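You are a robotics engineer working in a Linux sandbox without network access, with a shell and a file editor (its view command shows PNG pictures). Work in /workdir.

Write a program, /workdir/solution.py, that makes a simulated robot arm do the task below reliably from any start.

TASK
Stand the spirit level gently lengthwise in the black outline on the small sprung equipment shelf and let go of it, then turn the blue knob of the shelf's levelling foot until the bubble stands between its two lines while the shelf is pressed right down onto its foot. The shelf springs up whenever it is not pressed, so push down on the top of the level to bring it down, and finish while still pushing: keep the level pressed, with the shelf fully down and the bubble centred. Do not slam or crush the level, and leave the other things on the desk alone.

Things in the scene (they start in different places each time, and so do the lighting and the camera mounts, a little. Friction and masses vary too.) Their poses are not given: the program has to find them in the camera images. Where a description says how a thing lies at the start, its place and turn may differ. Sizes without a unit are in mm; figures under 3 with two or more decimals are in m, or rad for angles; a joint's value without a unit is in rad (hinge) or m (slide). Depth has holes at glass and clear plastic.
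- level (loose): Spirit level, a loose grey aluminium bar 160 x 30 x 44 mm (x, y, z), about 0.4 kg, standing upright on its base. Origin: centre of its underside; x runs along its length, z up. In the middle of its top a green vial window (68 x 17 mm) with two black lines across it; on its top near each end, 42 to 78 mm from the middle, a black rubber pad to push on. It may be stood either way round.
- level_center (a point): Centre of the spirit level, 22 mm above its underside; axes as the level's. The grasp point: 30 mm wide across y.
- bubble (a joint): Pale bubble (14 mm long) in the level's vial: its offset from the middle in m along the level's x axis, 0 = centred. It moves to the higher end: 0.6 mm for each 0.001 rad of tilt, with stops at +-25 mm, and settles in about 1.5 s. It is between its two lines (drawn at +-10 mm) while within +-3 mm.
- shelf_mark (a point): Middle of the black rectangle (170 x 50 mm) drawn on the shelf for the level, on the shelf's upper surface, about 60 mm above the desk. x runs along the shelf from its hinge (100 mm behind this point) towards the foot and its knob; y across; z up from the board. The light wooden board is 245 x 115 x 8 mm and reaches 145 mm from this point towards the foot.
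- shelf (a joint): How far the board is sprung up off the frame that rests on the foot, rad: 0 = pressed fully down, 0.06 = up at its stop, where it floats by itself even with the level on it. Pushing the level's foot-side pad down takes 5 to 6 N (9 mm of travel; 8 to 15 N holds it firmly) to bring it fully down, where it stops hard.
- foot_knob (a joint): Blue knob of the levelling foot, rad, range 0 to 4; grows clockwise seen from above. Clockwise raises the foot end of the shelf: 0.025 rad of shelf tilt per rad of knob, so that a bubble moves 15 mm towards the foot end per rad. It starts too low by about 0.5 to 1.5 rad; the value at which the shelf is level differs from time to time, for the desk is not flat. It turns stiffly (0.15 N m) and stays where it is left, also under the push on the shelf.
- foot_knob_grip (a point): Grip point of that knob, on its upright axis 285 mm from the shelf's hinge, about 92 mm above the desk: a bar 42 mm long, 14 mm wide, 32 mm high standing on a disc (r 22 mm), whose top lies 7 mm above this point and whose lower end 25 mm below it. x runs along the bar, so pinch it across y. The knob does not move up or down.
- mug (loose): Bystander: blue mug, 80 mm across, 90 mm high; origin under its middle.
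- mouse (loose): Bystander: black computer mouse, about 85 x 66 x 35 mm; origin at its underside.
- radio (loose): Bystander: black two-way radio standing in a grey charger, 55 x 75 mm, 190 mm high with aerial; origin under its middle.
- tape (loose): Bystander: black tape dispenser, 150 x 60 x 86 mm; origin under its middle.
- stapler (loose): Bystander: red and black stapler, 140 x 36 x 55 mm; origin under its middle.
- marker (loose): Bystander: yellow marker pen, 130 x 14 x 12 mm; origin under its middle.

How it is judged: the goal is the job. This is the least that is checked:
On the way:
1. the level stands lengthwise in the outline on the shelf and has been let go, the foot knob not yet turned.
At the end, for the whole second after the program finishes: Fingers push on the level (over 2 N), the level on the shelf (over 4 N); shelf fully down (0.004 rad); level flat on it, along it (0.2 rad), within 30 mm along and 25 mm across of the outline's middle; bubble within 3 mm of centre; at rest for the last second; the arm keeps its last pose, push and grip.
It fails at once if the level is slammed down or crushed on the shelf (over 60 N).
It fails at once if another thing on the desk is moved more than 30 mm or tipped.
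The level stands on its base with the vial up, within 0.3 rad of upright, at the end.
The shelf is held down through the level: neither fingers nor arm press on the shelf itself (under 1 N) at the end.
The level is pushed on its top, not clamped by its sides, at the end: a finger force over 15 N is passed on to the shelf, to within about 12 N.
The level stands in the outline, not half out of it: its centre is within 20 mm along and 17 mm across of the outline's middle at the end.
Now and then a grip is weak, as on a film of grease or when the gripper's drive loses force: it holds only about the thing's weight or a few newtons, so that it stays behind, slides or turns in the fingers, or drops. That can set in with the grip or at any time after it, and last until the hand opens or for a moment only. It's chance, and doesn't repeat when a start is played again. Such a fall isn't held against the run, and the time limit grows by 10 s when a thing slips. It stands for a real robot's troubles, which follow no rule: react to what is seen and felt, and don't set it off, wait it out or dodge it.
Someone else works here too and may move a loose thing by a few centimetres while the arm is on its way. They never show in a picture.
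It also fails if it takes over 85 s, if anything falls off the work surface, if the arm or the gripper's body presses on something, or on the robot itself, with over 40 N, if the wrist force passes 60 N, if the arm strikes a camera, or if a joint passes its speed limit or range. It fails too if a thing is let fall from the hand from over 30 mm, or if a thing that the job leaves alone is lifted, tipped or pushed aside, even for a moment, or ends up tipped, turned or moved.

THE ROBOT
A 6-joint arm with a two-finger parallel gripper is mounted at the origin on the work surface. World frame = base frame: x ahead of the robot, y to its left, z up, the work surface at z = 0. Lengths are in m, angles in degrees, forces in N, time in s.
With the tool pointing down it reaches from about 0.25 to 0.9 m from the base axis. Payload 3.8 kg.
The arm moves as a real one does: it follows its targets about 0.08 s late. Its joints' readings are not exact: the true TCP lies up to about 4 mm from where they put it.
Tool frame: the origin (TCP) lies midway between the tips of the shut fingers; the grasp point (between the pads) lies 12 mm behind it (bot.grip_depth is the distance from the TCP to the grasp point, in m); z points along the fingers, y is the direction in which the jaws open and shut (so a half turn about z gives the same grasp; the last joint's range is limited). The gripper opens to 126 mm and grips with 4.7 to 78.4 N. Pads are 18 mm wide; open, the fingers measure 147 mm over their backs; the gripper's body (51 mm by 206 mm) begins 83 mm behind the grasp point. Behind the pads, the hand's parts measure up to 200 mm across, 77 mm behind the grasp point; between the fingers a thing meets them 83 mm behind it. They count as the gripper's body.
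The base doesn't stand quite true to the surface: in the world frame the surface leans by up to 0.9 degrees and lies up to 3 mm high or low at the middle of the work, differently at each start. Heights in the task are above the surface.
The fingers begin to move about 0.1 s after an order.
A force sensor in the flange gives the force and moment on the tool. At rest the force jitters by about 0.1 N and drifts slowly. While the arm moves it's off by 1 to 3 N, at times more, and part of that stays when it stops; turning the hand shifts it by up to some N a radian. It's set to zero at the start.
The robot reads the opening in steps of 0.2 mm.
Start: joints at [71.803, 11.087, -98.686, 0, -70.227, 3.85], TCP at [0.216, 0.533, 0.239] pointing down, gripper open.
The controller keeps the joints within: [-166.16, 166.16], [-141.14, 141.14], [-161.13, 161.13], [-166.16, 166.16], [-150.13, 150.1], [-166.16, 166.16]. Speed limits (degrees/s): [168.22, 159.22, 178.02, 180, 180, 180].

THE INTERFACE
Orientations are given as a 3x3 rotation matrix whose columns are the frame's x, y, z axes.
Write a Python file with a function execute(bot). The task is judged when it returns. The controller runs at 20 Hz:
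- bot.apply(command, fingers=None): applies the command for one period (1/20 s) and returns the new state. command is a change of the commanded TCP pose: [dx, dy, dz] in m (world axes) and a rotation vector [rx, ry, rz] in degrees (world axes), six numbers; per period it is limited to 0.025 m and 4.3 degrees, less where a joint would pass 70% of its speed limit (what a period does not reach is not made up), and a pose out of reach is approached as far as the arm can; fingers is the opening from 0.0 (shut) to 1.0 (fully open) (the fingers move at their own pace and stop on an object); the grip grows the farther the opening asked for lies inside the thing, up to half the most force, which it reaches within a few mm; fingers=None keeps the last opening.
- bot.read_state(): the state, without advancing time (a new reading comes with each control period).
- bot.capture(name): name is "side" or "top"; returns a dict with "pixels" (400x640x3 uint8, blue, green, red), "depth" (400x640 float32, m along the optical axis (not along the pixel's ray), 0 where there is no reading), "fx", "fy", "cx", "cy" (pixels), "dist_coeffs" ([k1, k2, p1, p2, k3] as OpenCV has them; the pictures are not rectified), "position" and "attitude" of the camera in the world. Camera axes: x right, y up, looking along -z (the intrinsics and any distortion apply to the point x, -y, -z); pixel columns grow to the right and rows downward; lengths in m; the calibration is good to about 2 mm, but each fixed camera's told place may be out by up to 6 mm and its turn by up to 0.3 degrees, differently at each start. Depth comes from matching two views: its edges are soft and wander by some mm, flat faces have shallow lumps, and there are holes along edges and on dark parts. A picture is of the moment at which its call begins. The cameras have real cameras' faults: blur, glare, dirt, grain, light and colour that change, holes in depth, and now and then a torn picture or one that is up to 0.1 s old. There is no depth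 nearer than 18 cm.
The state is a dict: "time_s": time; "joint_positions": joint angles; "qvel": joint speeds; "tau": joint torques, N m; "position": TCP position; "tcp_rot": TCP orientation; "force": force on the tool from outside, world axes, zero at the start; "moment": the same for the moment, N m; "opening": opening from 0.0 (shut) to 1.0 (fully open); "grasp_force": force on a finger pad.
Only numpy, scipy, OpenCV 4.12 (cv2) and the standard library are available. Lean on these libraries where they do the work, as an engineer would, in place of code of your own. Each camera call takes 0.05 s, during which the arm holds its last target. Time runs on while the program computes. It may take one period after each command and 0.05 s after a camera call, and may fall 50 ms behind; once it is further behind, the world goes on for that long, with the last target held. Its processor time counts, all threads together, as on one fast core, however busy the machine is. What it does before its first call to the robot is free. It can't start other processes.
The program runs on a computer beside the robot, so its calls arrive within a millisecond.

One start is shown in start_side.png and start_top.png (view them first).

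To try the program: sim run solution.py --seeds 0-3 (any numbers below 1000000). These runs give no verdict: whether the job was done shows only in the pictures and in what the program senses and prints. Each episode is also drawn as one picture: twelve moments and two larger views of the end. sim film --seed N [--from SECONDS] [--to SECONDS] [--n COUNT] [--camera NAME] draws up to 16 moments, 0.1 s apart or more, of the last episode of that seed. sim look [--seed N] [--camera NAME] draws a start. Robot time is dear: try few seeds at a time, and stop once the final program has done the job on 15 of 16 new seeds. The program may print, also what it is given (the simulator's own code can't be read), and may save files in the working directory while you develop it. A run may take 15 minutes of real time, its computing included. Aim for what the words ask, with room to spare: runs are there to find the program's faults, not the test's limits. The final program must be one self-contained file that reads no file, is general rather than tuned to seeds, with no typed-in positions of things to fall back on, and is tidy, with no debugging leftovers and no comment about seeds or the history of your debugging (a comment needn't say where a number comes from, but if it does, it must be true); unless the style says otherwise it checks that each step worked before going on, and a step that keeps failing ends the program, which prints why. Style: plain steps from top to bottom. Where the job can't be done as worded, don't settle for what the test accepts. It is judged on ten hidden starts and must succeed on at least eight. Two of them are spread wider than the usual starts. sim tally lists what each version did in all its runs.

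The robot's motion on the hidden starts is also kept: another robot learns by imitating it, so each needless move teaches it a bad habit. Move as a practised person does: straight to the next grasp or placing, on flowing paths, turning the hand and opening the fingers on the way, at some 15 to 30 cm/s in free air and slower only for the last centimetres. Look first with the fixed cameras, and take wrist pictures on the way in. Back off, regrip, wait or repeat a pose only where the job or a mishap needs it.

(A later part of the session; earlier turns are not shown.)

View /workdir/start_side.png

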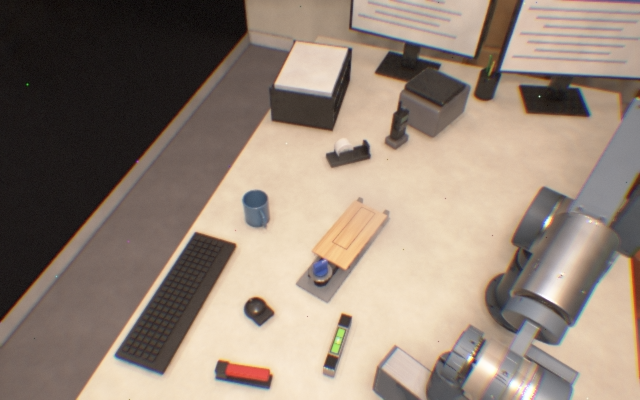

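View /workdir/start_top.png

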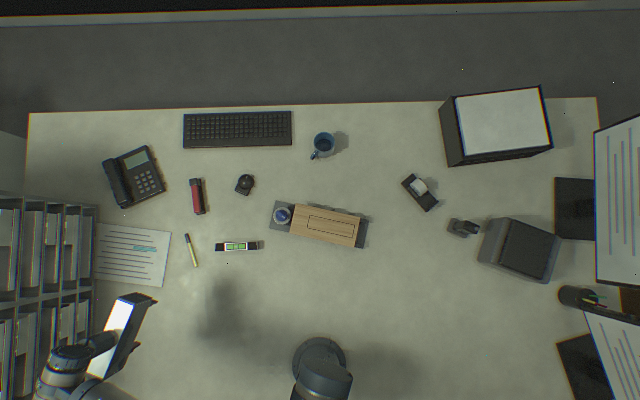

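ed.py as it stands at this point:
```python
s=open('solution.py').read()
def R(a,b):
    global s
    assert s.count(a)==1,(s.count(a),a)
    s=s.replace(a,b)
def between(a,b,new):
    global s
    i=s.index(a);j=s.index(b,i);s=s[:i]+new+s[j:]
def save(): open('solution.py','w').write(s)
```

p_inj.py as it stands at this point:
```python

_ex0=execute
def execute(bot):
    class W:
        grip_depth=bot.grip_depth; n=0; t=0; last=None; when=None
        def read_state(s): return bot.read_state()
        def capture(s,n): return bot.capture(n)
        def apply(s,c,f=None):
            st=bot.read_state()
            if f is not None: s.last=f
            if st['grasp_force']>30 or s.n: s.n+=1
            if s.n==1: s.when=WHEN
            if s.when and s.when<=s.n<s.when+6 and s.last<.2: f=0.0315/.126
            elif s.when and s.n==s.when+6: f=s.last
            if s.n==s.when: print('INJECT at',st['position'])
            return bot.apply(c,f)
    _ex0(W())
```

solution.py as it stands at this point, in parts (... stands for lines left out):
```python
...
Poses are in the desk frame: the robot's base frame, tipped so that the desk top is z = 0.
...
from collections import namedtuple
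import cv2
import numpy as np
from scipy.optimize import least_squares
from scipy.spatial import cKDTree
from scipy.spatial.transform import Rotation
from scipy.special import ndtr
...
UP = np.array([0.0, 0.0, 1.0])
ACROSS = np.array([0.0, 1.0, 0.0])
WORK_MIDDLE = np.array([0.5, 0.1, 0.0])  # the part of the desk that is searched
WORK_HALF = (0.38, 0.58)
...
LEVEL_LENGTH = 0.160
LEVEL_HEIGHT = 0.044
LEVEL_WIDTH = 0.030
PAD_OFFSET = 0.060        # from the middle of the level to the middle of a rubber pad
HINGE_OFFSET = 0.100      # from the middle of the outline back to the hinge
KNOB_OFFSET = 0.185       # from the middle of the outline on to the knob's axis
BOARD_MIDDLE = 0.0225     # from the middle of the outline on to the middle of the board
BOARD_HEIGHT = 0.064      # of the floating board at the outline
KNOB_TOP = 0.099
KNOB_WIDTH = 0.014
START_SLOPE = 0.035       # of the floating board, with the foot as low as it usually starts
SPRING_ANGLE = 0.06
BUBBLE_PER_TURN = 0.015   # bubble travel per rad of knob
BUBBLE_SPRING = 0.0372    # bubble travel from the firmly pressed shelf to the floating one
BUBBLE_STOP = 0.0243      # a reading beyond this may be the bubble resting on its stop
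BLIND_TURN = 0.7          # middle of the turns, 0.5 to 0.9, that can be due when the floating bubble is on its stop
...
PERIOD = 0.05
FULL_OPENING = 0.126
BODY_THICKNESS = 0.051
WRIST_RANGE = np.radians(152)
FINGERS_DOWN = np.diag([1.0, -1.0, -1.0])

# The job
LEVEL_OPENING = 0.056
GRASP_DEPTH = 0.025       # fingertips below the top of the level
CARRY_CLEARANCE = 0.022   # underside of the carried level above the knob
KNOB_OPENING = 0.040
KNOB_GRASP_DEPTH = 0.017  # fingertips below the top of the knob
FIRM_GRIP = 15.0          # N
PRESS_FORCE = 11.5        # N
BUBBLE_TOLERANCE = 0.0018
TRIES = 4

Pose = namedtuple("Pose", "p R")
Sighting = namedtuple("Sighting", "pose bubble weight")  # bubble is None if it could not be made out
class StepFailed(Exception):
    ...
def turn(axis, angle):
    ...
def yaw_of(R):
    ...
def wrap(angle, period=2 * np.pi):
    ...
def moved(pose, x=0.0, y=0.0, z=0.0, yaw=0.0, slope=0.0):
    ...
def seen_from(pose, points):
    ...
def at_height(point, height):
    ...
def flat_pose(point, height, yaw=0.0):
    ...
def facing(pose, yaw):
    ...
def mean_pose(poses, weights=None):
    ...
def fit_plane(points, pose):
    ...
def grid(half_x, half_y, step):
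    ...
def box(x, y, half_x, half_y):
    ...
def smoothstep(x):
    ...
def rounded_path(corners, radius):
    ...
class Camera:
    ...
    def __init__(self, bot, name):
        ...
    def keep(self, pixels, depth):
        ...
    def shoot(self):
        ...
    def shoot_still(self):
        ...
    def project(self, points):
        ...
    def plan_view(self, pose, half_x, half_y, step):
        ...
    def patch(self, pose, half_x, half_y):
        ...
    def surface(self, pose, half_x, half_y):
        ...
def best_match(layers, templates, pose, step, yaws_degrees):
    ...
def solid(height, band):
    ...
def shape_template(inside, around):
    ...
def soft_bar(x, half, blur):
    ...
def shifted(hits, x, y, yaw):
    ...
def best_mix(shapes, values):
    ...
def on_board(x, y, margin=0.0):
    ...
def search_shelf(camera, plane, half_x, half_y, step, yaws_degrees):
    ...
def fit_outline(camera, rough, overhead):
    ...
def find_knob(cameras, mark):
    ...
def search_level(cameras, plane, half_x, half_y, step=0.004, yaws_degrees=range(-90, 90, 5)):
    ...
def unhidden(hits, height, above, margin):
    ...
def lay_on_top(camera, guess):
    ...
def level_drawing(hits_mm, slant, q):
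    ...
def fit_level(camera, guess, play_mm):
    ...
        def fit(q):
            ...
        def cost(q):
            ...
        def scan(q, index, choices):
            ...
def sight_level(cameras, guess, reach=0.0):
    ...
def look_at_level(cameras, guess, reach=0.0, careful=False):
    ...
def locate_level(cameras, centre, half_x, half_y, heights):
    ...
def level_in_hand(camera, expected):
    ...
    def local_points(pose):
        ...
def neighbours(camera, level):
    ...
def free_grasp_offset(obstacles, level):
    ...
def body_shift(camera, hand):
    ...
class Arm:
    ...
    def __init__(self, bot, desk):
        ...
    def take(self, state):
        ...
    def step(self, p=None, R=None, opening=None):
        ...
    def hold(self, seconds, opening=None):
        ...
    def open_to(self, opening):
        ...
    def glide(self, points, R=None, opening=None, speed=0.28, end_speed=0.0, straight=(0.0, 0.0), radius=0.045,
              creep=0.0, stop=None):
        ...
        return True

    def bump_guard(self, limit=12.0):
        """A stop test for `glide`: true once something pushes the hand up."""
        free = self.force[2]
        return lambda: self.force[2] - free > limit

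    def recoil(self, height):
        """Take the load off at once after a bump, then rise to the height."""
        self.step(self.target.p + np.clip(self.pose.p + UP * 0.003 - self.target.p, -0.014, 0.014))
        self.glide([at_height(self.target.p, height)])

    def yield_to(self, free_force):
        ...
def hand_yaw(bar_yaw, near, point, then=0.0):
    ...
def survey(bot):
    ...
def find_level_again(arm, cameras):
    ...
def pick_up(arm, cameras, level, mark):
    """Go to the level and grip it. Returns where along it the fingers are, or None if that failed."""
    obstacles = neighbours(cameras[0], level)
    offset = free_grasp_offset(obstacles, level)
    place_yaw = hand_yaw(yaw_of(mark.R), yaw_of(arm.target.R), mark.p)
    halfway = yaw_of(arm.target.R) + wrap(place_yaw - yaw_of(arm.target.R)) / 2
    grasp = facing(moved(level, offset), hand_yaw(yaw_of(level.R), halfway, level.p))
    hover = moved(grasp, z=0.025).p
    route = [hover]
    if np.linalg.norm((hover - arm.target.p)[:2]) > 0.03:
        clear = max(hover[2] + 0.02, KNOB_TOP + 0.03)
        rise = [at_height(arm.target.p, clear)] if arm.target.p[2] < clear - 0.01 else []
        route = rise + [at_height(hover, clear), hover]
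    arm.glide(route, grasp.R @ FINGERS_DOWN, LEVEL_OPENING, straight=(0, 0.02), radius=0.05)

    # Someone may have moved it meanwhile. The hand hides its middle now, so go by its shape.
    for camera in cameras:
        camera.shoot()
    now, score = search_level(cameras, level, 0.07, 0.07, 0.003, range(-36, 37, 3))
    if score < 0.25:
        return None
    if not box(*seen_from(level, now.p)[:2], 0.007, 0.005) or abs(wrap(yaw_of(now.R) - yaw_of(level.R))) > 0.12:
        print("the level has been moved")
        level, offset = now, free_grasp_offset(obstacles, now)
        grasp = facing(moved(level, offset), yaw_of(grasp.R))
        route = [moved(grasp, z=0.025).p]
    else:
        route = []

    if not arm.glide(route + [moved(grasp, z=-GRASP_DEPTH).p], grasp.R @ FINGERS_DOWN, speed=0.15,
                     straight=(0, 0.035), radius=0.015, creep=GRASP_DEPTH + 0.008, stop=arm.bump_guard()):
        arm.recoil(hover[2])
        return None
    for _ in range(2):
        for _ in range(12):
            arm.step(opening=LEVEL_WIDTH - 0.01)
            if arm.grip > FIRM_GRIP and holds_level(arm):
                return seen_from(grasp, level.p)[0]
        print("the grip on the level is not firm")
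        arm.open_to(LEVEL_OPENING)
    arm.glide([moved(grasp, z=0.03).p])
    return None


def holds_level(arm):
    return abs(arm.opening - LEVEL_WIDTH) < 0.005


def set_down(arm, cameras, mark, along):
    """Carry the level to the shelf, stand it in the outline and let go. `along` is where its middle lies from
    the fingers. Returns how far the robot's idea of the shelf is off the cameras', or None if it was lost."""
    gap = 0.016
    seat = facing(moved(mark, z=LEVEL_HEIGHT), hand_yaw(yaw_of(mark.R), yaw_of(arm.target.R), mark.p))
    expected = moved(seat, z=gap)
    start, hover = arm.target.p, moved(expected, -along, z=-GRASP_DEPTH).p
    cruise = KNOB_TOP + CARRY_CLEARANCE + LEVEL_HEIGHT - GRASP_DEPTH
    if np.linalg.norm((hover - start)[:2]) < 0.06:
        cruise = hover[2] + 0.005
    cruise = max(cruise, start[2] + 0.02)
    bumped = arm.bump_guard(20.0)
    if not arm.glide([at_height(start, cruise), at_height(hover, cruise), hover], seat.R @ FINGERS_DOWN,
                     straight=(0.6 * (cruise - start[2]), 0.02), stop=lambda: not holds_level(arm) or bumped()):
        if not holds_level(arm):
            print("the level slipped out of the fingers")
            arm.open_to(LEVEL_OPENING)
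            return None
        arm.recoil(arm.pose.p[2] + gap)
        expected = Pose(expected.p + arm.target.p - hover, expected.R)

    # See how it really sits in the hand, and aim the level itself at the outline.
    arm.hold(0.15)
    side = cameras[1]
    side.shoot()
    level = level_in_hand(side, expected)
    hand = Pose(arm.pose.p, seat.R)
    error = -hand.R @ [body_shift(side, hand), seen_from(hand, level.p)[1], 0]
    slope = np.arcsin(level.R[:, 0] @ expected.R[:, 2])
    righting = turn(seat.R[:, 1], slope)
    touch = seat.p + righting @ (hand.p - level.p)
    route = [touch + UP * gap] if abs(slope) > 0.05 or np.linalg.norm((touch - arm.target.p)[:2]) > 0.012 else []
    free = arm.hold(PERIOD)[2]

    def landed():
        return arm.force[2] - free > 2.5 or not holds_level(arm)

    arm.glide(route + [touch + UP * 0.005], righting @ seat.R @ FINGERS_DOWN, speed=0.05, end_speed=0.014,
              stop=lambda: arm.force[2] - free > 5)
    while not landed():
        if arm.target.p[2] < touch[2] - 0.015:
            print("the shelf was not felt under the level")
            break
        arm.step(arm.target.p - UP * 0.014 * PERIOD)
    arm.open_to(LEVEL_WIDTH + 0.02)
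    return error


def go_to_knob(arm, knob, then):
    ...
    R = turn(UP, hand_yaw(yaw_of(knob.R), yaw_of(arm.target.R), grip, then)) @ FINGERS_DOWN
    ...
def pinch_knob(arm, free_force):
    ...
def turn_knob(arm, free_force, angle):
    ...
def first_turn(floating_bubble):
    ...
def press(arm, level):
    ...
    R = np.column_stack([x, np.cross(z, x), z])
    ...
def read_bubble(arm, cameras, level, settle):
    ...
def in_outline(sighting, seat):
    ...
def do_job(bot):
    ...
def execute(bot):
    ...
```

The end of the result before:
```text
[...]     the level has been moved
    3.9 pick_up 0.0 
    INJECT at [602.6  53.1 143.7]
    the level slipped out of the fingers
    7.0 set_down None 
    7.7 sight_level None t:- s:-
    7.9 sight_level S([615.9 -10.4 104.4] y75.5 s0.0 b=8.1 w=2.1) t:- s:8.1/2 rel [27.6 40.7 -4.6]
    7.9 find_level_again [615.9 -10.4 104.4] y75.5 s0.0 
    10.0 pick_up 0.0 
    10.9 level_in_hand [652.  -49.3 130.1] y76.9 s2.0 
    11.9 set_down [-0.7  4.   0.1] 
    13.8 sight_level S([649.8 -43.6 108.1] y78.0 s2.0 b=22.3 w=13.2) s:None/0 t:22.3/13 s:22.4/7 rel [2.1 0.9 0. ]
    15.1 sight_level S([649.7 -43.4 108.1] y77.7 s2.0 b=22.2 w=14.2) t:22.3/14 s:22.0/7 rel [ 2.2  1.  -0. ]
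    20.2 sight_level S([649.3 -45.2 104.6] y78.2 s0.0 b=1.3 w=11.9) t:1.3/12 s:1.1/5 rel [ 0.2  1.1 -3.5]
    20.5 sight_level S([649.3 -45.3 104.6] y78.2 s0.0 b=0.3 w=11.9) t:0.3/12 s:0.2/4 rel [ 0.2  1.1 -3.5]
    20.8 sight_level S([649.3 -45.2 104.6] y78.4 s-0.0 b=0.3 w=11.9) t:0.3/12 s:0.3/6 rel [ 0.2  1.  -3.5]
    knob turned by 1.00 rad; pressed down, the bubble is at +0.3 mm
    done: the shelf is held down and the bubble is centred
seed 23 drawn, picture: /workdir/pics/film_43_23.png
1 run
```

```bash
cd /workdir; sim film --seed 22 --from 6.4 --to 12 --n 12 --camera side
```

View /workdir/pics/film_42_22.png

```text
picture: /workdir/pics/part_1_22.png
```

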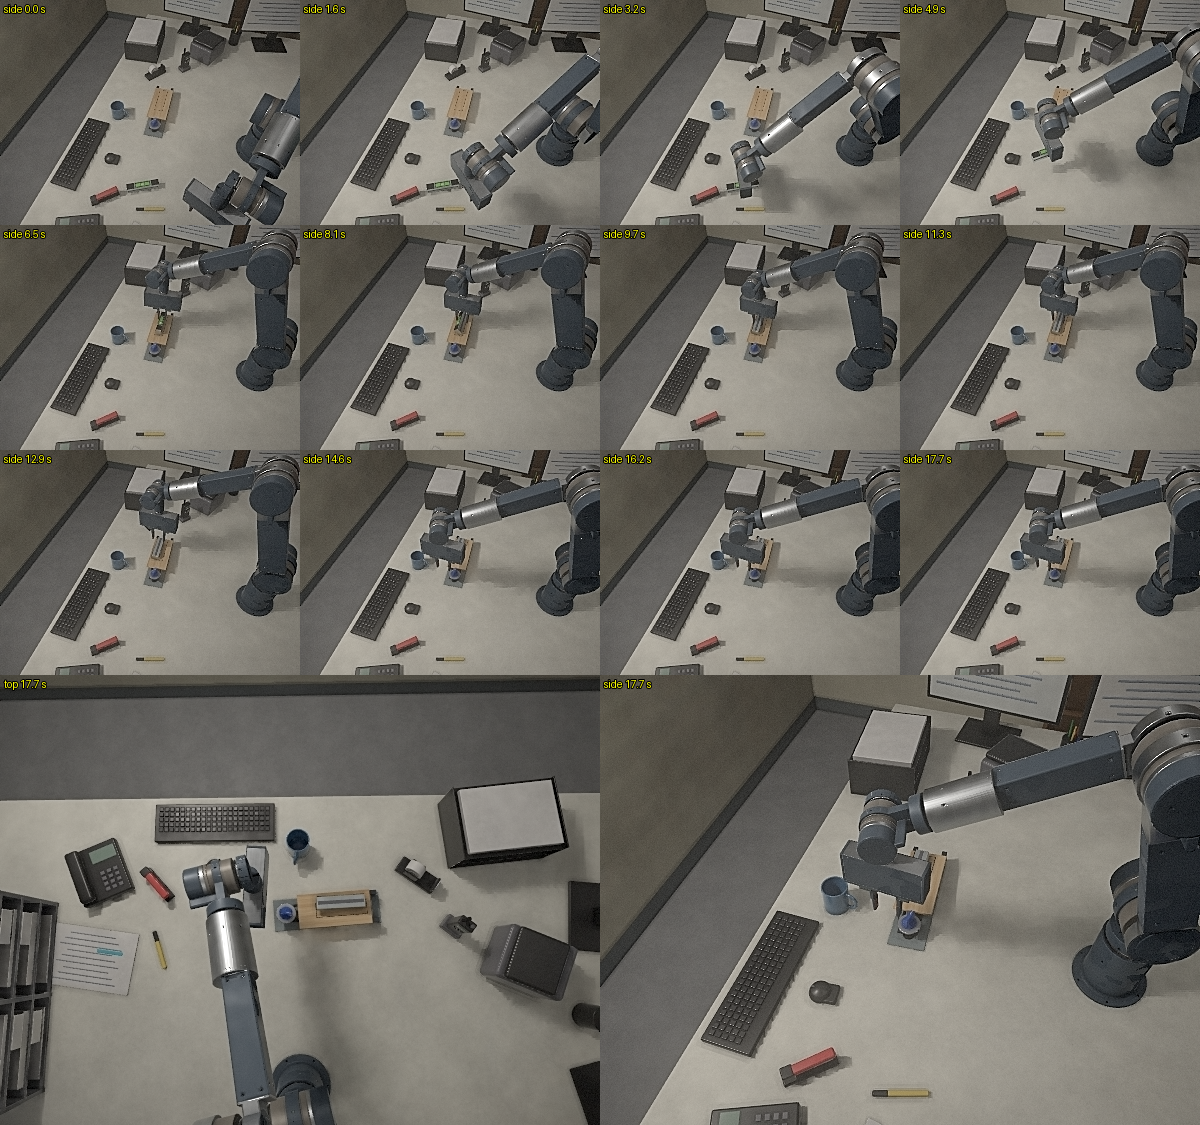

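View /workdir/pics/part_1_22.png

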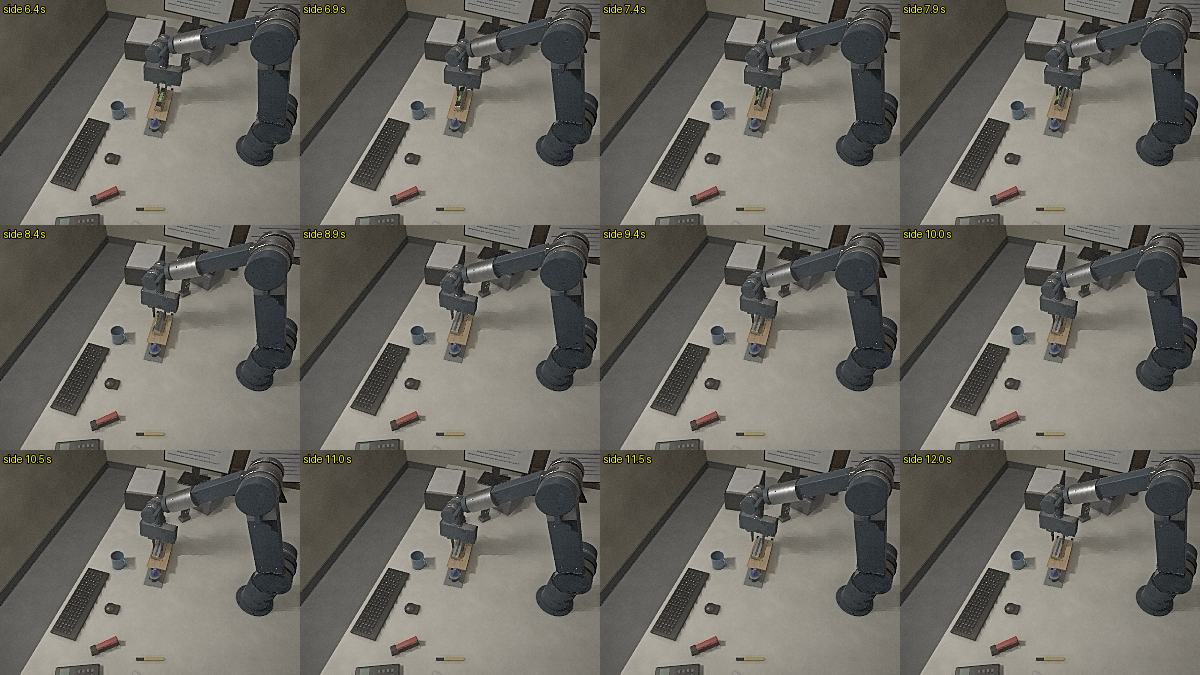

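```bash
cd /workdir; cat > e10.py <<'E'
from ed import *
R("    return abs(arm.opening - LEVEL_WIDTH) < 0.005","    return arm.grip > 0.5 and abs(arm.opening - LEVEL_WIDTH) < 0.005")
R("    def recoil(self, height):","    def recoil(self, height, opening=None):")
R('"""Take the load off at once after a bump, then rise to the height."""','"""Brake at once, which takes the load off after a bump, then rise to the height."""')
R("- self.target.p, -0.014, 0.014))","- self.target.p, -0.014, 0.014), None, opening)")
R('''            arm.open_to(LEVEL_OPENING)
            return None''','''            arm.recoil(arm.pose.p[2] + gap, LEVEL_OPENING)
            arm.open_to(LEVEL_OPENING)
            return None''')
save()
E
python3 e10.py; (cat solution.py p_dbg.py; echo WHEN=50; cat p_inj.py | sed "s/st\['position'\])/st['position']*1e3)/; s/and s.last<.2: f=/and s.last<.2 and (f is None): f=/") > inj.py; sim run inj.py --seeds 22 | grep -v -e printed -e pinch_knob -e turn_knob -e 'press None' | cut -c1-170; awk 'length>120' solution.py; sed -n '/^# -* the arm/,$p' solution.py
```

```text
seed 22: ran (22.08 s, 0.83 s of it while the program computed)
  peaks (forces smoothed over 0.04 s; joint_speed as a share of its limit): {'wrist_N': 17.55, 'joint_speed': 0.43}
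    0.7 sight_level S([515.6 391.5  44. ] y27.9 s0.0 b=0.6 w=10.5) t:0.8/10 s:0.3/7
    0.7 survey [500.  100.   -0.8] y-0.0 s-0.4 | [ 577.9 -144.6   62.9] y94.0 s2.0 | [565.   39.8  99. ] y78.9 s0.0 | [515.6 391.5  44. ] y27.9 s0.0 
    3.8 pick_up 0.0 
    INJECT at [571.3 -77.1 143.2]
    the level slipped out of the fingers
    6.8 set_down None 
    7.4 sight_level None t:- s:-
    7.6 sight_level S([ 579.1 -142.8  103.2] y-85.7 s-0.0 b=-18.2 w=2.9) t:- s:-18.2/3 rel [ 3.2 -1.3 -3.7]
    7.6 find_level_again [ 579.1 -142.8  103.2] y-85.7 s-0.0 
    9.4 pick_up 0.0 
    10.1 level_in_hand [ 573.5 -143.   128.8] y94.0 s2.0 
    11.3 set_down [5.2 3.3 0.1] 
    13.2 sight_level S([ 580.8 -149.5  106.7] y94.2 s2.0 b=19.9 w=15.2) s:None/5 t:19.9/15 s:None/1 rel [-3.6 -2.5  0. ]
    14.9 sight_level S([ 580.8 -149.5  106.7] y94.2 s2.0 b=19.8 w=15.1) t:19.8/15 s:None/0 rel [-3.5 -2.6 -0. ]
    20.1 sight_level S([ 580.9 -151.   103.4] y94.5 s0.0 b=0.4 w=14.6) t:0.4/15 s:0.6/5 rel [-5.1 -2.5 -3.3]
    20.4 sight_level S([ 581.  -151.   103.4] y94.5 s0.0 b=-0.3 w=14.6) t:-0.3/15 s:-0.4/3 rel [-5.2 -2.6 -3.3]
    20.7 sight_level S([ 581.  -151.1  103.4] y94.5 s0.0 b=-0.4 w=14.5) t:-0.3/14 s:-0.7/2 rel [-5.2 -2.6 -3.3]
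    knob turned by 1.16 rad; pressed down, the bubble is at -0.4 mm
    done: the shelf is held down and the bubble is centred
seed 22 drawn, picture: /workdir/pics/film_44_22.png
1 run
# ---------------------------------------------------------------- the arm

class Arm:
    """The robot, commanded and read in the desk frame."""

    def __init__(self, bot, desk):
        self.bot, self.desk = bot, desk
        self.take(bot.read_state())
        self.target = self.pose

    def take(self, state):
        self.pose = Pose(WORK_MIDDLE + seen_from(self.desk, state["position"]), self.desk.R.T @ state["tcp_rot"])
        self.force = state["force"] @ self.desk.R
        self.opening = state["opening"] * FULL_OPENING
        self.grip = state["grasp_force"]

    def step(self, p=None, R=None, opening=None):
        """One control period towards the given target."""
        goal = Pose(self.target.p if p is None else p, self.target.R if R is None else R)
        spin = Rotation.from_matrix(goal.R @ self.target.R.T).as_rotvec(degrees=True)
        command = np.r_[self.desk.R @ (goal.p - self.target.p), self.desk.R @ spin]
        self.take(self.bot.apply(command, None if opening is None else opening / FULL_OPENING))
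        self.target = goal

    def hold(self, seconds, opening=None):
        """Keep still. Returns the mean force."""
        forces = []
        for _ in range(round(seconds / PERIOD)):
            self.step(opening=opening)
            forces.append(self.force)
        return np.mean(forces, 0)

    def open_to(self, opening):
        for _ in range(20):
            self.step(opening=opening)
            if self.opening > opening - 0.008:
                return
        raise StepFailed("the fingers do not open")

    def glide(self, points, R=None, opening=None, speed=0.28, end_speed=0.0, straight=(0.0, 0.0), radius=0.045,
              creep=0.0, stop=None):
        """Flow through the points. The hand turns and the fingers move on the way, but for the first and
        last stretches, whose lengths are `straight`. The last `creep` of the way is slow enough to stop on
        a bump. Returns False if `stop` cut the move short."""
        accel, turn_rate = 0.7, np.radians(78)
        path, along = rounded_path(np.array([self.target.p, *points]), radius)
        ds, length = along[1], along[-1]
        first, last = np.array(straight) * min(1, 0.8 * length / (sum(straight) + 1e-9))
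        start = self.target.R
        spin = Rotation.from_matrix((start if R is None else R) @ start.T).as_rotvec()
        turned = smoothstep((along - first) / (length - first - last))
        bend = np.linalg.norm(np.gradient(np.gradient(path, ds, axis=0), ds, axis=0), axis=1)
        v = np.minimum(np.sqrt(1.5 * accel / (bend + 1e-6)), speed)
        v = np.minimum(v, turn_rate / (np.gradient(turned, ds) * np.linalg.norm(spin) + 1e-6))
        v = np.where(along > length - creep, np.minimum(v, 0.06), v)
        v[0], v[-1] = 0, min(end_speed, v[-1])
        v = np.sqrt((v ** 2 + 2 * accel * np.abs(along[:, None] - along)).min(1))
        times = np.r_[0, np.cumsum(2 * ds / (v[1:] + v[:-1]))]
        for t in np.linspace(0, times[-1], int(np.ceil(times[-1] / PERIOD)) + 1)[1:]:
            p = np.array([np.interp(t, times, axis) for axis in path.T])
            share = np.interp(t, times, turned)
            self.step(p, turn(spin, share) @ start, opening if share > 0 else None)
            if stop and stop():
                return False
        return True

    def bump_guard(self, limit=12.0):
        """A stop test for `glide`: true once something pushes the hand up."""
        free = self.force[2]
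        return lambda: self.force[2] - free > limit

    def recoil(self, height, opening=None):
        """Brake at once, which takes the load off after a bump, then rise to the height."""
        self.step(self.target.p + np.clip(self.pose.p + UP * 0.003 - self.target.p, -0.014, 0.014), None, opening)
        self.glide([at_height(self.target.p, height)])

    def yield_to(self, free_force):
        """The next target, given way a little to the force on the hand."""
        return self.target.p + np.clip((self.force - free_force) * [5e-5, 5e-5, 2e-5], -0.001, 0.001)


def hand_yaw(bar_yaw, near, point, then=0.0):
    """Yaw for pinching a bar at the point: close to `near`, with the wrist in range also after turning by `then`."""
    neutral = np.arctan2(point[1], point[0])
    near = neutral + wrap(near - neutral)
    choices = neutral + wrap(bar_yaw - neutral, np.pi) + np.array([-np.pi, 0, np.pi])
    strain = np.maximum(np.abs(choices - neutral), np.abs(choices + then - neutral))
    return choices[np.argmin(np.abs(choices - near) + 100 * np.maximum(strain - WRIST_RANGE, 0))]


# ---------------------------------------------------------------- the steps

def survey(bot):
    """Find desk, shelf, knob and level, and bring the two cameras into agreement on the desk and the shelf."""
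    cameras = [Camera(bot, "top"), Camera(bot, "side")]
    desks = [camera.surface(Pose(WORK_MIDDLE, np.eye(3)), 0.22, 0.35) for camera in cameras]
    for camera, desk in zip(cameras, desks):
        camera.pose = Pose(WORK_MIDDLE + seen_from(desk, camera.pose.p), desk.R.T @ camera.pose.R)
    desk = mean_pose(desks)
    desk.p[2] /= 2  # the nominal height, zero, is about as sure as the cameras' estimate

    rough = search_shelf(cameras[0], flat_pose(WORK_MIDDLE, BOARD_HEIGHT + 0.004), *WORK_HALF,
                         0.008, range(0, 360, 6))
    marks = [fit_outline(cameras[0], rough, overhead=True)]
    marks.append(fit_outline(cameras[1], flat_pose(rough.p, rough.p[2], yaw_of(marks[0].R)), overhead=False))
    if np.linalg.norm(marks[0].p - marks[1].p) > 0.03:
        raise StepFailed("the cameras disagree about the outline")
    mark = mean_pose(marks)
    for camera, own in zip(cameras, marks):
        camera.pose = Pose(camera.pose.p + (mark.p - own.p) * [1, 1, 0], camera.pose.R)

    level = locate_level(cameras, WORK_MIDDLE, *WORK_HALF, [LEVEL_HEIGHT])
    if level is None:
        raise StepFailed("the level is not to be seen")
    return cameras, desk, mark, find_knob(cameras, mark), level


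def find_level_again(arm, cameras):
    """Look for a lost level near the hand; move the hand aside if it hides it."""
    centre = arm.target.p
    heights = np.arange(LEVEL_HEIGHT, 0.135, 0.021)
    arm.hold(0.2)
    for attempt in range(3):
        if attempt:
            aside = turn(UP, 0.4) @ centre
            clear = max(arm.target.p[2], 0.19)
            arm.glide([at_height(arm.target.p, clear), at_height(aside, clear)] if attempt == 1 else [arm.target.p])
            arm.hold(0.15)
        for camera in cameras:
            camera.shoot_still()
        level = locate_level(cameras, centre, *([0.2, 0.2] if attempt < 2 else WORK_HALF), heights)
        if level is not None:
            return level
    raise StepFailed("the level is no longer to be seen standing on its base")


def pick_up(arm, cameras, level, mark):
    """Go to the level and grip it. Returns where along it the fingers are, or None if that failed."""
    obstacles = neighbours(cameras[0], level)
    offset = free_grasp_offset(obstacles, level)
    place_yaw = hand_yaw(yaw_of(mark.R), yaw_of(arm.target.R), mark.p)
    halfway = yaw_of(arm.target.R) + wrap(place_yaw - yaw_of(arm.target.R)) / 2
    grasp = facing(moved(level, offset), hand_yaw(yaw_of(level.R), halfway, level.p))
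    hover = moved(grasp, z=0.025).p
    route = [hover]
    if np.linalg.norm((hover - arm.target.p)[:2]) > 0.03:
        clear = max(hover[2] + 0.02, KNOB_TOP + 0.03)
        rise = [at_height(arm.target.p, clear)] if arm.target.p[2] < clear - 0.01 else []
        route = rise + [at_height(hover, clear), hover]
    arm.glide(route, grasp.R @ FINGERS_DOWN, LEVEL_OPENING, straight=(0, 0.02), radius=0.05)

    # Someone may have moved it meanwhile. The hand hides its middle now, so go by its shape.
    for camera in cameras:
        camera.shoot()
    now, score = search_level(cameras, level, 0.07, 0.07, 0.003, range(-36, 37, 3))
    if score < 0.25:
        return None
    if not box(*seen_from(level, now.p)[:2], 0.007, 0.005) or abs(wrap(yaw_of(now.R) - yaw_of(level.R))) > 0.12:
        print("the level has been moved")
        level, offset = now, free_grasp_offset(obstacles, now)
        grasp = facing(moved(level, offset), yaw_of(grasp.R))
        route = [moved(grasp, z=0.025).p]
    else:
        route = []

    if not arm.glide(route + [moved(grasp, z=-GRASP_DEPTH).p], grasp.R @ FINGERS_DOWN, speed=0.15,
                     straight=(0, 0.035), radius=0.015, creep=GRASP_DEPTH + 0.008, stop=arm.bump_guard()):
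        arm.recoil(hover[2])
        return None
    for _ in range(2):
        for _ in range(12):
            arm.step(opening=LEVEL_WIDTH - 0.01)
            if arm.grip > FIRM_GRIP and holds_level(arm):
                return seen_from(grasp, level.p)[0]
        print("the grip on the level is not firm")
        arm.open_to(LEVEL_OPENING)
    arm.glide([moved(grasp, z=0.03).p])
    return None


def holds_level(arm):
    return arm.grip > 0.5 and abs(arm.opening - LEVEL_WIDTH) < 0.005


def set_down(arm, cameras, mark, along):
    """Carry the level to the shelf, stand it in the outline and let go. `along` is where its middle lies from
    the fingers. Returns how far the robot's idea of the shelf is off the cameras', or None if it was lost."""
    gap = 0.016
    seat = facing(moved(mark, z=LEVEL_HEIGHT), hand_yaw(yaw_of(mark.R), yaw_of(arm.target.R), mark.p))
    expected = moved(seat, z=gap)
    start, hover = arm.target.p, moved(expected, -along, z=-GRASP_DEPTH).p
    cruise = KNOB_TOP + CARRY_CLEARANCE + LEVEL_HEIGHT - GRASP_DEPTH
    if np.linalg.norm((hover - start)[:2]) < 0.06:
        cruise = hover[2] + 0.005
    cruise = max(cruise, start[2] + 0.02)
    bumped = arm.bump_guard(20.0)
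    if not arm.glide([at_height(start, cruise), at_height(hover, cruise), hover], seat.R @ FINGERS_DOWN,
                     straight=(0.6 * (cruise - start[2]), 0.02), stop=lambda: not holds_level(arm) or bumped()):
        if not holds_level(arm):
            print("the level slipped out of the fingers")
            arm.recoil(arm.pose.p[2] + gap, LEVEL_OPENING)
            arm.open_to(LEVEL_OPENING)
            return None
        arm.recoil(arm.pose.p[2] + gap)
        expected = Pose(expected.p + arm.target.p - hover, expected.R)

    # See how it really sits in the hand, and aim the level itself at the outline.
    arm.hold(0.15)
    side = cameras[1]
    side.shoot()
    level = level_in_hand(side, expected)
    hand = Pose(arm.pose.p, seat.R)
    error = -hand.R @ [body_shift(side, hand), seen_from(hand, level.p)[1], 0]
    slope = np.arcsin(level.R[:, 0] @ expected.R[:, 2])
    righting = turn(seat.R[:, 1], slope)
    touch = seat.p + righting @ (hand.p - level.p)
    route = [touch + UP * gap] if abs(slope) > 0.05 or np.linalg.norm((touch - arm.target.p)[:2]) > 0.012 else []
    free = arm.hold(PERIOD)[2]

    def landed():
        return arm.force[2] - free > 2.5 or not holds_level(arm)

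    arm.glide(route + [touch + UP * 0.005], righting @ seat.R @ FINGERS_DOWN, speed=0.05, end_speed=0.014,
              stop=lambda: arm.force[2] - free > 5)
    while not landed():
        if arm.target.p[2] < touch[2] - 0.015:
            print("the shelf was not felt under the level")
            break
        arm.step(arm.target.p - UP * 0.014 * PERIOD)
    arm.open_to(LEVEL_WIDTH + 0.02)
    return error


def go_to_knob(arm, knob, then):
    """Bring the open fingers down around the knob's bar, with room in the wrist to turn by `then`."""
    grip = moved(knob, z=-KNOB_GRASP_DEPTH).p
    clear = max(BOARD_HEIGHT + LEVEL_HEIGHT + 0.028, arm.target.p[2] + 0.015)
    R = turn(UP, hand_yaw(yaw_of(knob.R), yaw_of(arm.target.R), grip, then)) @ FINGERS_DOWN
    bumped = arm.bump_guard(15.0)
    if not arm.glide([at_height(arm.target.p, clear), at_height(grip, clear), grip], R, KNOB_OPENING,
                     straight=(clear - arm.target.p[2], 0.035), radius=0.035, creep=KNOB_GRASP_DEPTH + 0.005,
                     stop=bumped):
        arm.recoil(clear)
        if not arm.glide([at_height(grip, clear), grip], R, KNOB_OPENING + 0.016, speed=0.06, radius=0.01,
                         stop=arm.bump_guard()):
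            arm.recoil(clear)
            raise StepFailed("the fingers keep meeting something on the way to the knob")


def pinch_knob(arm, free_force):
    """Close on the bar. While only one finger bears on it, the fingers wait and the hand gives way."""
    for _ in range(TRIES):
        opening = KNOB_WIDTH + 0.012
        for _ in range(60):
            push = abs((arm.force - free_force) @ arm.target.R[:, 1])
            if opening < KNOB_WIDTH - 0.006 or (arm.grip > FIRM_GRIP and arm.grip > push):
                break
            opening = max(opening, arm.opening - 0.0004) if push > 4 else opening - 0.0008
            arm.step(arm.yield_to(free_force), opening=opening)
        for _ in range(6):
            arm.step(arm.yield_to(free_force), opening=KNOB_WIDTH - 0.006)
            if arm.grip > FIRM_GRIP and abs(arm.opening - KNOB_WIDTH) < 0.004:
                return
        print("the grip on the knob is not firm")
        arm.open_to(KNOB_OPENING)
    raise StepFailed("the knob cannot be gripped")


def turn_knob(arm, free_force, angle):
    """Turn the pinched knob clockwise by the angle and let go of it. Returns its pose."""
    for _ in range(TRIES):
        start, pinched = arm.target.R, arm.opening
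        steps = int(np.ceil((0.3 + abs(angle) / 1.0) / PERIOD))
        for i in range(steps + 3):
            done = angle * smoothstep((i + 1) / steps)
            arm.step(arm.yield_to(free_force), turn(UP, -done) @ start)
            if arm.opening > pinched + 0.003:
                break
        else:
            knob = flat_pose(arm.pose.p, KNOB_TOP, yaw_of(arm.target.R))
            arm.open_to(KNOB_OPENING)
            return knob
        print("the knob is forcing the fingers apart")
        angle -= done
        arm.open_to(KNOB_OPENING)
        pinch_knob(arm, free_force)  # this turns the bar back into line with the fingers
    raise StepFailed("the knob does not follow the fingers")


def first_turn(floating_bubble):
    """How far to turn the knob, judged from the bubble on the floating shelf."""
    if floating_bubble > BUBBLE_STOP:
        return BLIND_TURN
    return (BUBBLE_SPRING - floating_bubble) / BUBBLE_PER_TURN


def press(arm, level):
    """Push the shelf fully down through the level's foot-side pad, with the fingers shut."""
    # The hand leans away from the robot and towards the knob, which leaves the vial in view of both cameras.
    forward = turn(UP, yaw_of(level.R))[:, 0]
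    outward = np.cross(UP, forward)
    outward *= np.sign(outward @ level.p)
    z = -(UP + 0.45 * outward + 0.2 * forward)
    z /= np.linalg.norm(z)
    x = outward - z * (outward @ z)
    x /= np.linalg.norm(x)
    R = np.column_stack([x, np.cross(z, x), z])
    lowest_edge = 0.009 * x + 0.003 * forward
    hover = moved(level, PAD_OFFSET).p - lowest_edge + UP * 0.012
    clear = hover[2] + 0.015
    if not arm.glide([at_height(arm.target.p, clear), at_height(hover, clear), hover], R, 0.0,
                     straight=(0.025, 0.005), radius=0.035, stop=arm.bump_guard(25.0)):
        raise StepFailed("the hand met something on the way to the level's pad")

    arm.hold(0.1)
    free = arm.hold(0.1)[2]
    touched = None
    for _ in range(120):
        push = arm.force[2] - free
        if touched is None and push > 3:
            touched = arm.pose.p[2]
        if push > PRESS_FORCE - 3:
            break
        if arm.target.p[2] < hover[2] - 0.04:
            raise StepFailed("the level was not felt under the fingers")
        near_stop = touched is not None and touched - arm.target.p[2] > 0.008
        arm.step(arm.target.p - UP * (0.006 if near_stop else 0.022) * PERIOD)
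    for _ in range(12):
        excess = arm.hold(0.15)[2] - free - PRESS_FORCE
        if abs(excess) < 2:
            break
        arm.step(arm.target.p + UP * np.clip(excess * 6e-5, -0.0006, 0.0006))
    else:
        raise StepFailed("the push on the level does not settle")
    if touched is None or touched - arm.pose.p[2] < 0.005:
        raise StepFailed("the shelf did not go down under the push")


def read_bubble(arm, cameras, level, settle):
    """The bubble's offset towards the foot, once two readings `settle` seconds apart agree."""
    before, missed = None, False
    for _ in range(10):
        sighting = look_at_level(cameras, level, reach=0.02 if missed else 0.0, careful=missed)
        missed = sighting is None or sighting.bubble is None
        if not missed:
            if not settle:
                return sighting.bubble
            if before is not None and abs(sighting.bubble - before) < 0.0005:
                return (sighting.bubble + before) / 2
            before = sighting.bubble
        arm.hold(max(settle, PERIOD))
    raise StepFailed("the bubble cannot be read")


def in_outline(sighting, seat):
    if sighting is None:
        return False
    x, y, _ = seen_from(seat, sighting.pose.p)
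    return box(x, y, 0.010, 0.010) and abs(wrap(yaw_of(sighting.pose.R) - yaw_of(seat.R))) < 0.1


def do_job(bot):
    # 1. Look.
    for tries_left in reversed(range(TRIES)):
        try:
            cameras, desk, mark, knob, level = survey(bot)
            break
        except StepFailed:
            if not tries_left:
                raise
    arm = Arm(bot, desk)
    seat = moved(mark, z=LEVEL_HEIGHT)

    # 2. Stand the level in the outline. It is checked from the knob, where the hand does not hide it.
    for _ in range(TRIES + 1):
        along = pick_up(arm, cameras, level, mark)
        error = None if along is None else set_down(arm, cameras, mark, along)
        if error is not None:
            go_to_knob(arm, Pose(knob.p + error, knob.R), then=-1.8)
            placed = look_at_level(cameras, seat)
            if not in_outline(placed, seat):
                placed = look_at_level(cameras, seat, reach=0.04, careful=True)
            if in_outline(placed, seat):
                break
            print("the level does not stand in the outline")
        elif along is not None and np.linalg.norm((arm.pose.p - level.p)[:2]) < 0.04:
            continue  # it stayed behind, under the hand
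        level = find_level_again(arm, cameras)
    else:
        raise StepFailed("the level could not be stood in the outline")
    level = placed.pose

    # 3. Turn the knob by what the bubble on the floating shelf asks for.
    free_force = arm.hold(0.1)
    pinch_knob(arm, free_force)
    angle = first_turn(read_bubble(arm, cameras, level, settle=0))

    # 4. Press and read the bubble; turn again if it is not centred. Finish while pressing.
    hinge = moved(mark, -HINGE_OFFSET)
    on_board = seen_from(hinge, level.p), hinge.R.T @ level.R
    floating, pressed = [Pose(board.p + board.R @ on_board[0], board.R @ on_board[1])
                         for board in (moved(hinge, slope=slope - START_SLOPE) for slope in (SPRING_ANGLE, 0))]
    for tries_left in reversed(range(TRIES)):
        turned_knob = turn_knob(arm, free_force, angle)
        press(arm, Pose(floating.p + error, floating.R))
        arm.hold(0.4)
        bubble = read_bubble(arm, cameras, pressed, settle=0.2)
        print(f"knob turned by {angle:.2f} rad; pressed down, the bubble is at {bubble * 1000:+.1f} mm")
        if abs(bubble) < BUBBLE_TOLERANCE:
            return
        if not tries_left:
            raise StepFailed("the bubble does not come to the middle")
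        angle = -bubble / BUBBLE_PER_TURN
        arm.glide([arm.target.p + UP * 0.016], speed=0.03)  # let the shelf rise without dragging the level
        go_to_knob(arm, turned_knob, then=-angle)
        arm.hold(0.15)
        free_force = arm.hold(0.1)
        pinch_knob(arm, free_force)


def execute(bot):
    try:
        do_job(bot)
        print("done: the shelf is held down and the bubble is centred")
    except StepFailed as reason:
        print("giving up:", reason)
```

```bash
cd /workdir; cat > e11.py <<'E'
from ed import *
between("def find_level_again","def pick_up",'''def find_level_again(arm, cameras):
    """Look for a lost level near the hand; if the hand hides it, move aside and look over the whole desk."""
    def look(*region):
        arm.hold(0.2)
        for camera in cameras:
            camera.shoot_still()
        return locate_level(cameras, *region, heights=np.arange(LEVEL_HEIGHT, 0.135, 0.021))

    here = arm.target.p
    level = look(here, 0.2, 0.2)
    if level is None:
        aside = turn(UP, 0.4 if np.arctan2(here[1], here[0]) < 0.6 else -0.5) @ here
        clear = max(here[2], 0.19)
        arm.glide([at_height(here, clear), at_height(aside, clear)])
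        level = look(here, 0.2, 0.2) or look(WORK_MIDDLE, *WORK_HALF)
    if level is None:
        raise StepFailed("the level is no longer to be seen standing on its base")
    return level


''')
R("Returns where along it the fingers are, or None if that failed.","Returns its pose as gripped, or None if that failed.")
R("return seen_from(grasp, level.p)[0]","return level")
R('''def set_down(arm, cameras, mark, along):
    """Carry the level to the shelf, stand it in the outline and let go. `along` is where its middle lies from
    the fingers. Returns how far the robot's idea of the shelf is off the cameras', or None if it was lost."""
    gap = 0.016
''','''def set_down(arm, cameras, gripped, mark):
    """Carry the level to the shelf, stand it in the outline and let go. Returns what to add to the cameras'
    positions near the shelf for the hand to arrive there, or None if the level was lost."""
    gap = 0.016
    along = seen_from(arm.target, gripped.p)[0]
''')
R('''        along = pick_up(arm, cameras, level, mark)
        error = None if along is None else set_down(arm, cameras, mark, along)
''','''        gripped = pick_up(arm, cameras, level, mark)
        error = set_down(arm, cameras, gripped, mark) if gripped else None
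''')
R('''        elif along is not None and np.linalg.norm((arm.pose.p - level.p)[:2]) < 0.04:
            continue  # it stayed behind, under the hand
''','''        elif gripped and np.linalg.norm((arm.pose.p - gripped.p)[:2]) < 0.04:
            level = gripped  # it stayed behind, under the hand
            continue
''')
R("    level = placed.pose\n",'''    level = placed.pose
    along, across, _ = seen_from(seat, level.p) * 1000
    print(f"the level stands {along:+.1f} mm along and {across:+.1f} mm across from the outline's middle")
''')
between("    hinge = moved(mark, -HINGE","    for tries_left in reversed(range(TRIES)):\n        turned",'''    floating, pressed = on_sloped_shelf(level, mark, SPRING_ANGLE), on_sloped_shelf(level, mark, 0.0)
''')
R("def in_outline(",'''def on_sloped_shelf(level, mark, slope):
    """Where the level goes when the board swings on its hinge from its starting slope to the given one."""
    hinge = moved(mark, -HINGE_OFFSET).p
    swing = turn(mark.R[:, 1], START_SLOPE - slope)
    return Pose(hinge + swing @ (level.p - hinge), swing @ level.R)


def in_outline(''')
R("push > 3:","push > 2.3:")
R("    for _ in range(12):\n        excess","    for _ in range(30):\n        excess")
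R("steps = int(np.ceil((0.3 + abs(angle) / 1.0) / PERIOD))","steps = int(np.ceil((0.3 + abs(angle) / KNOB_RATE) / PERIOD))")
R("FIRM_GRIP = 15.0 ","KNOB_RATE = 1.0           # rad/s\nFIRM_GRIP = 15.0 ")
R('''once two readings `settle` seconds apart agree."""''','''once two readings `settle` seconds apart agree (if 0: at once)."""''')
R('''    def hold(self, seconds, opening=None):''','''    def hold(self, seconds):''')
R("            self.step(opening=opening)\n            forces","            self.step()\n            forces")
save()
E
python3 e11.py; awk 'length>120' solution.py; sim run solution.py --seeds 100-107 | grep -v -e printed -e drawn
```

```text
seed 100: ran (26.1 s, 0.3 s of it while the program computed)
  peaks (forces smoothed over 0.04 s; joint_speed as a share of its limit): {'wrist_N': 14.17, 'joint_speed': 0.46}
    the level stands -1.1 mm along and -0.1 mm across from the outline's middle
    knob turned by 1.14 rad; pressed down, the bubble is at -1.9 mm
    knob turned by 0.13 rad; pressed down, the bubble is at -0.4 mm
    done: the shelf is held down and the bubble is centred
seed 101: ran (17.87 s, 0.32 s of it while the program computed)
  peaks (forces smoothed over 0.04 s; joint_speed as a share of its limit): {'wrist_N': 16.11, 'joint_speed': 0.61}
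    the level stands -8.3 mm along and +1.4 mm across from the outline's middle
    knob turned by 1.05 rad; pressed down, the bubble is at -0.7 mm
    done: the shelf is held down and the bubble is centred
seed 102: ran (17.75 s, 0.3 s of it while the program computed)
  peaks (forces smoothed over 0.04 s; joint_speed as a share of its limit): {'wrist_N': 12.11, 'joint_speed': 0.64}; upsets: ['level was moved 26 mm at 1.7 s']
    the level has been moved
    the level stands -7.0 mm along and +1.3 mm across from the outline's middle
    knob turned by 1.05 rad; pressed down, the bubble is at +0.5 mm
    done: the shelf is held down and the bubble is centred
seed 103: ran (17.94 s, 0.29 s of it while the program computed)
  peaks (forces smoothed over 0.04 s; joint_speed as a share of its limit): {'wrist_N': 18.86, 'joint_speed': 0.62}; upsets: ['level was moved 18 mm at 2.1 s']
    the level has been moved
    the level stands +0.8 mm along and -0.7 mm across from the outline's middle
    knob turned by 0.99 rad; pressed down, the bubble is at -1.4 mm
    done: the shelf is held down and the bubble is centred
seed 104: ran (25.99 s, 0.29 s of it while the program computed)
  peaks (forces smoothed over 0.04 s; joint_speed as a share of its limit): {'wrist_N': 15.73, 'joint_speed': 0.54}
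    the level stands +1.4 mm along and -0.4 mm across from the outline's middle
    knob turned by 0.70 rad; pressed down, the bubble is at -3.6 mm
    knob turned by 0.24 rad; pressed down, the bubble is at -0.0 mm
    done: the shelf is held down and the bubble is centred
seed 105: ran (26.6 s, 0.5 s of it while the program computed)
  peaks (forces smoothed over 0.04 s; joint_speed as a share of its limit): {'wrist_N': 19.69, 'joint_speed': 0.57}; upsets: ['level was moved 29 mm at 1.7 s']
    the level has been moved
    the level stands +2.2 mm along and -0.6 mm across from the outline's middle
    knob turned by 1.09 rad; pressed down, the bubble is at -2.4 mm
    knob turned by 0.16 rad; pressed down, the bubble is at -0.4 mm
    done: the shelf is held down and the bubble is centred
seed 106: ran (18.77 s, 0.42 s of it while the program computed)
  peaks (forces smoothed over 0.04 s; joint_speed as a share of its limit): {'wrist_N': 17.64, 'joint_speed': 0.5}
    the level stands +2.1 mm along and +1.1 mm across from the outline's middle
    knob turned by 1.40 rad; pressed down, the bubble is at +0.3 mm
    done: the shelf is held down and the bubble is centred
seed 107: ran (17.97 s, 0.37 s of it while the program computed)
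  peaks (forces smoothed over 0.04 s; joint_speed as a share of its limit): {'wrist_N': 24.23, 'joint_speed': 0.54}
    the level stands -0.1 mm along and -1.2 mm across from the outline's middle
    knob turned by 1.01 rad; pressed down, the bubble is at +0.7 mm
    done: the shelf is held down and the bubble is centred
8 run
```

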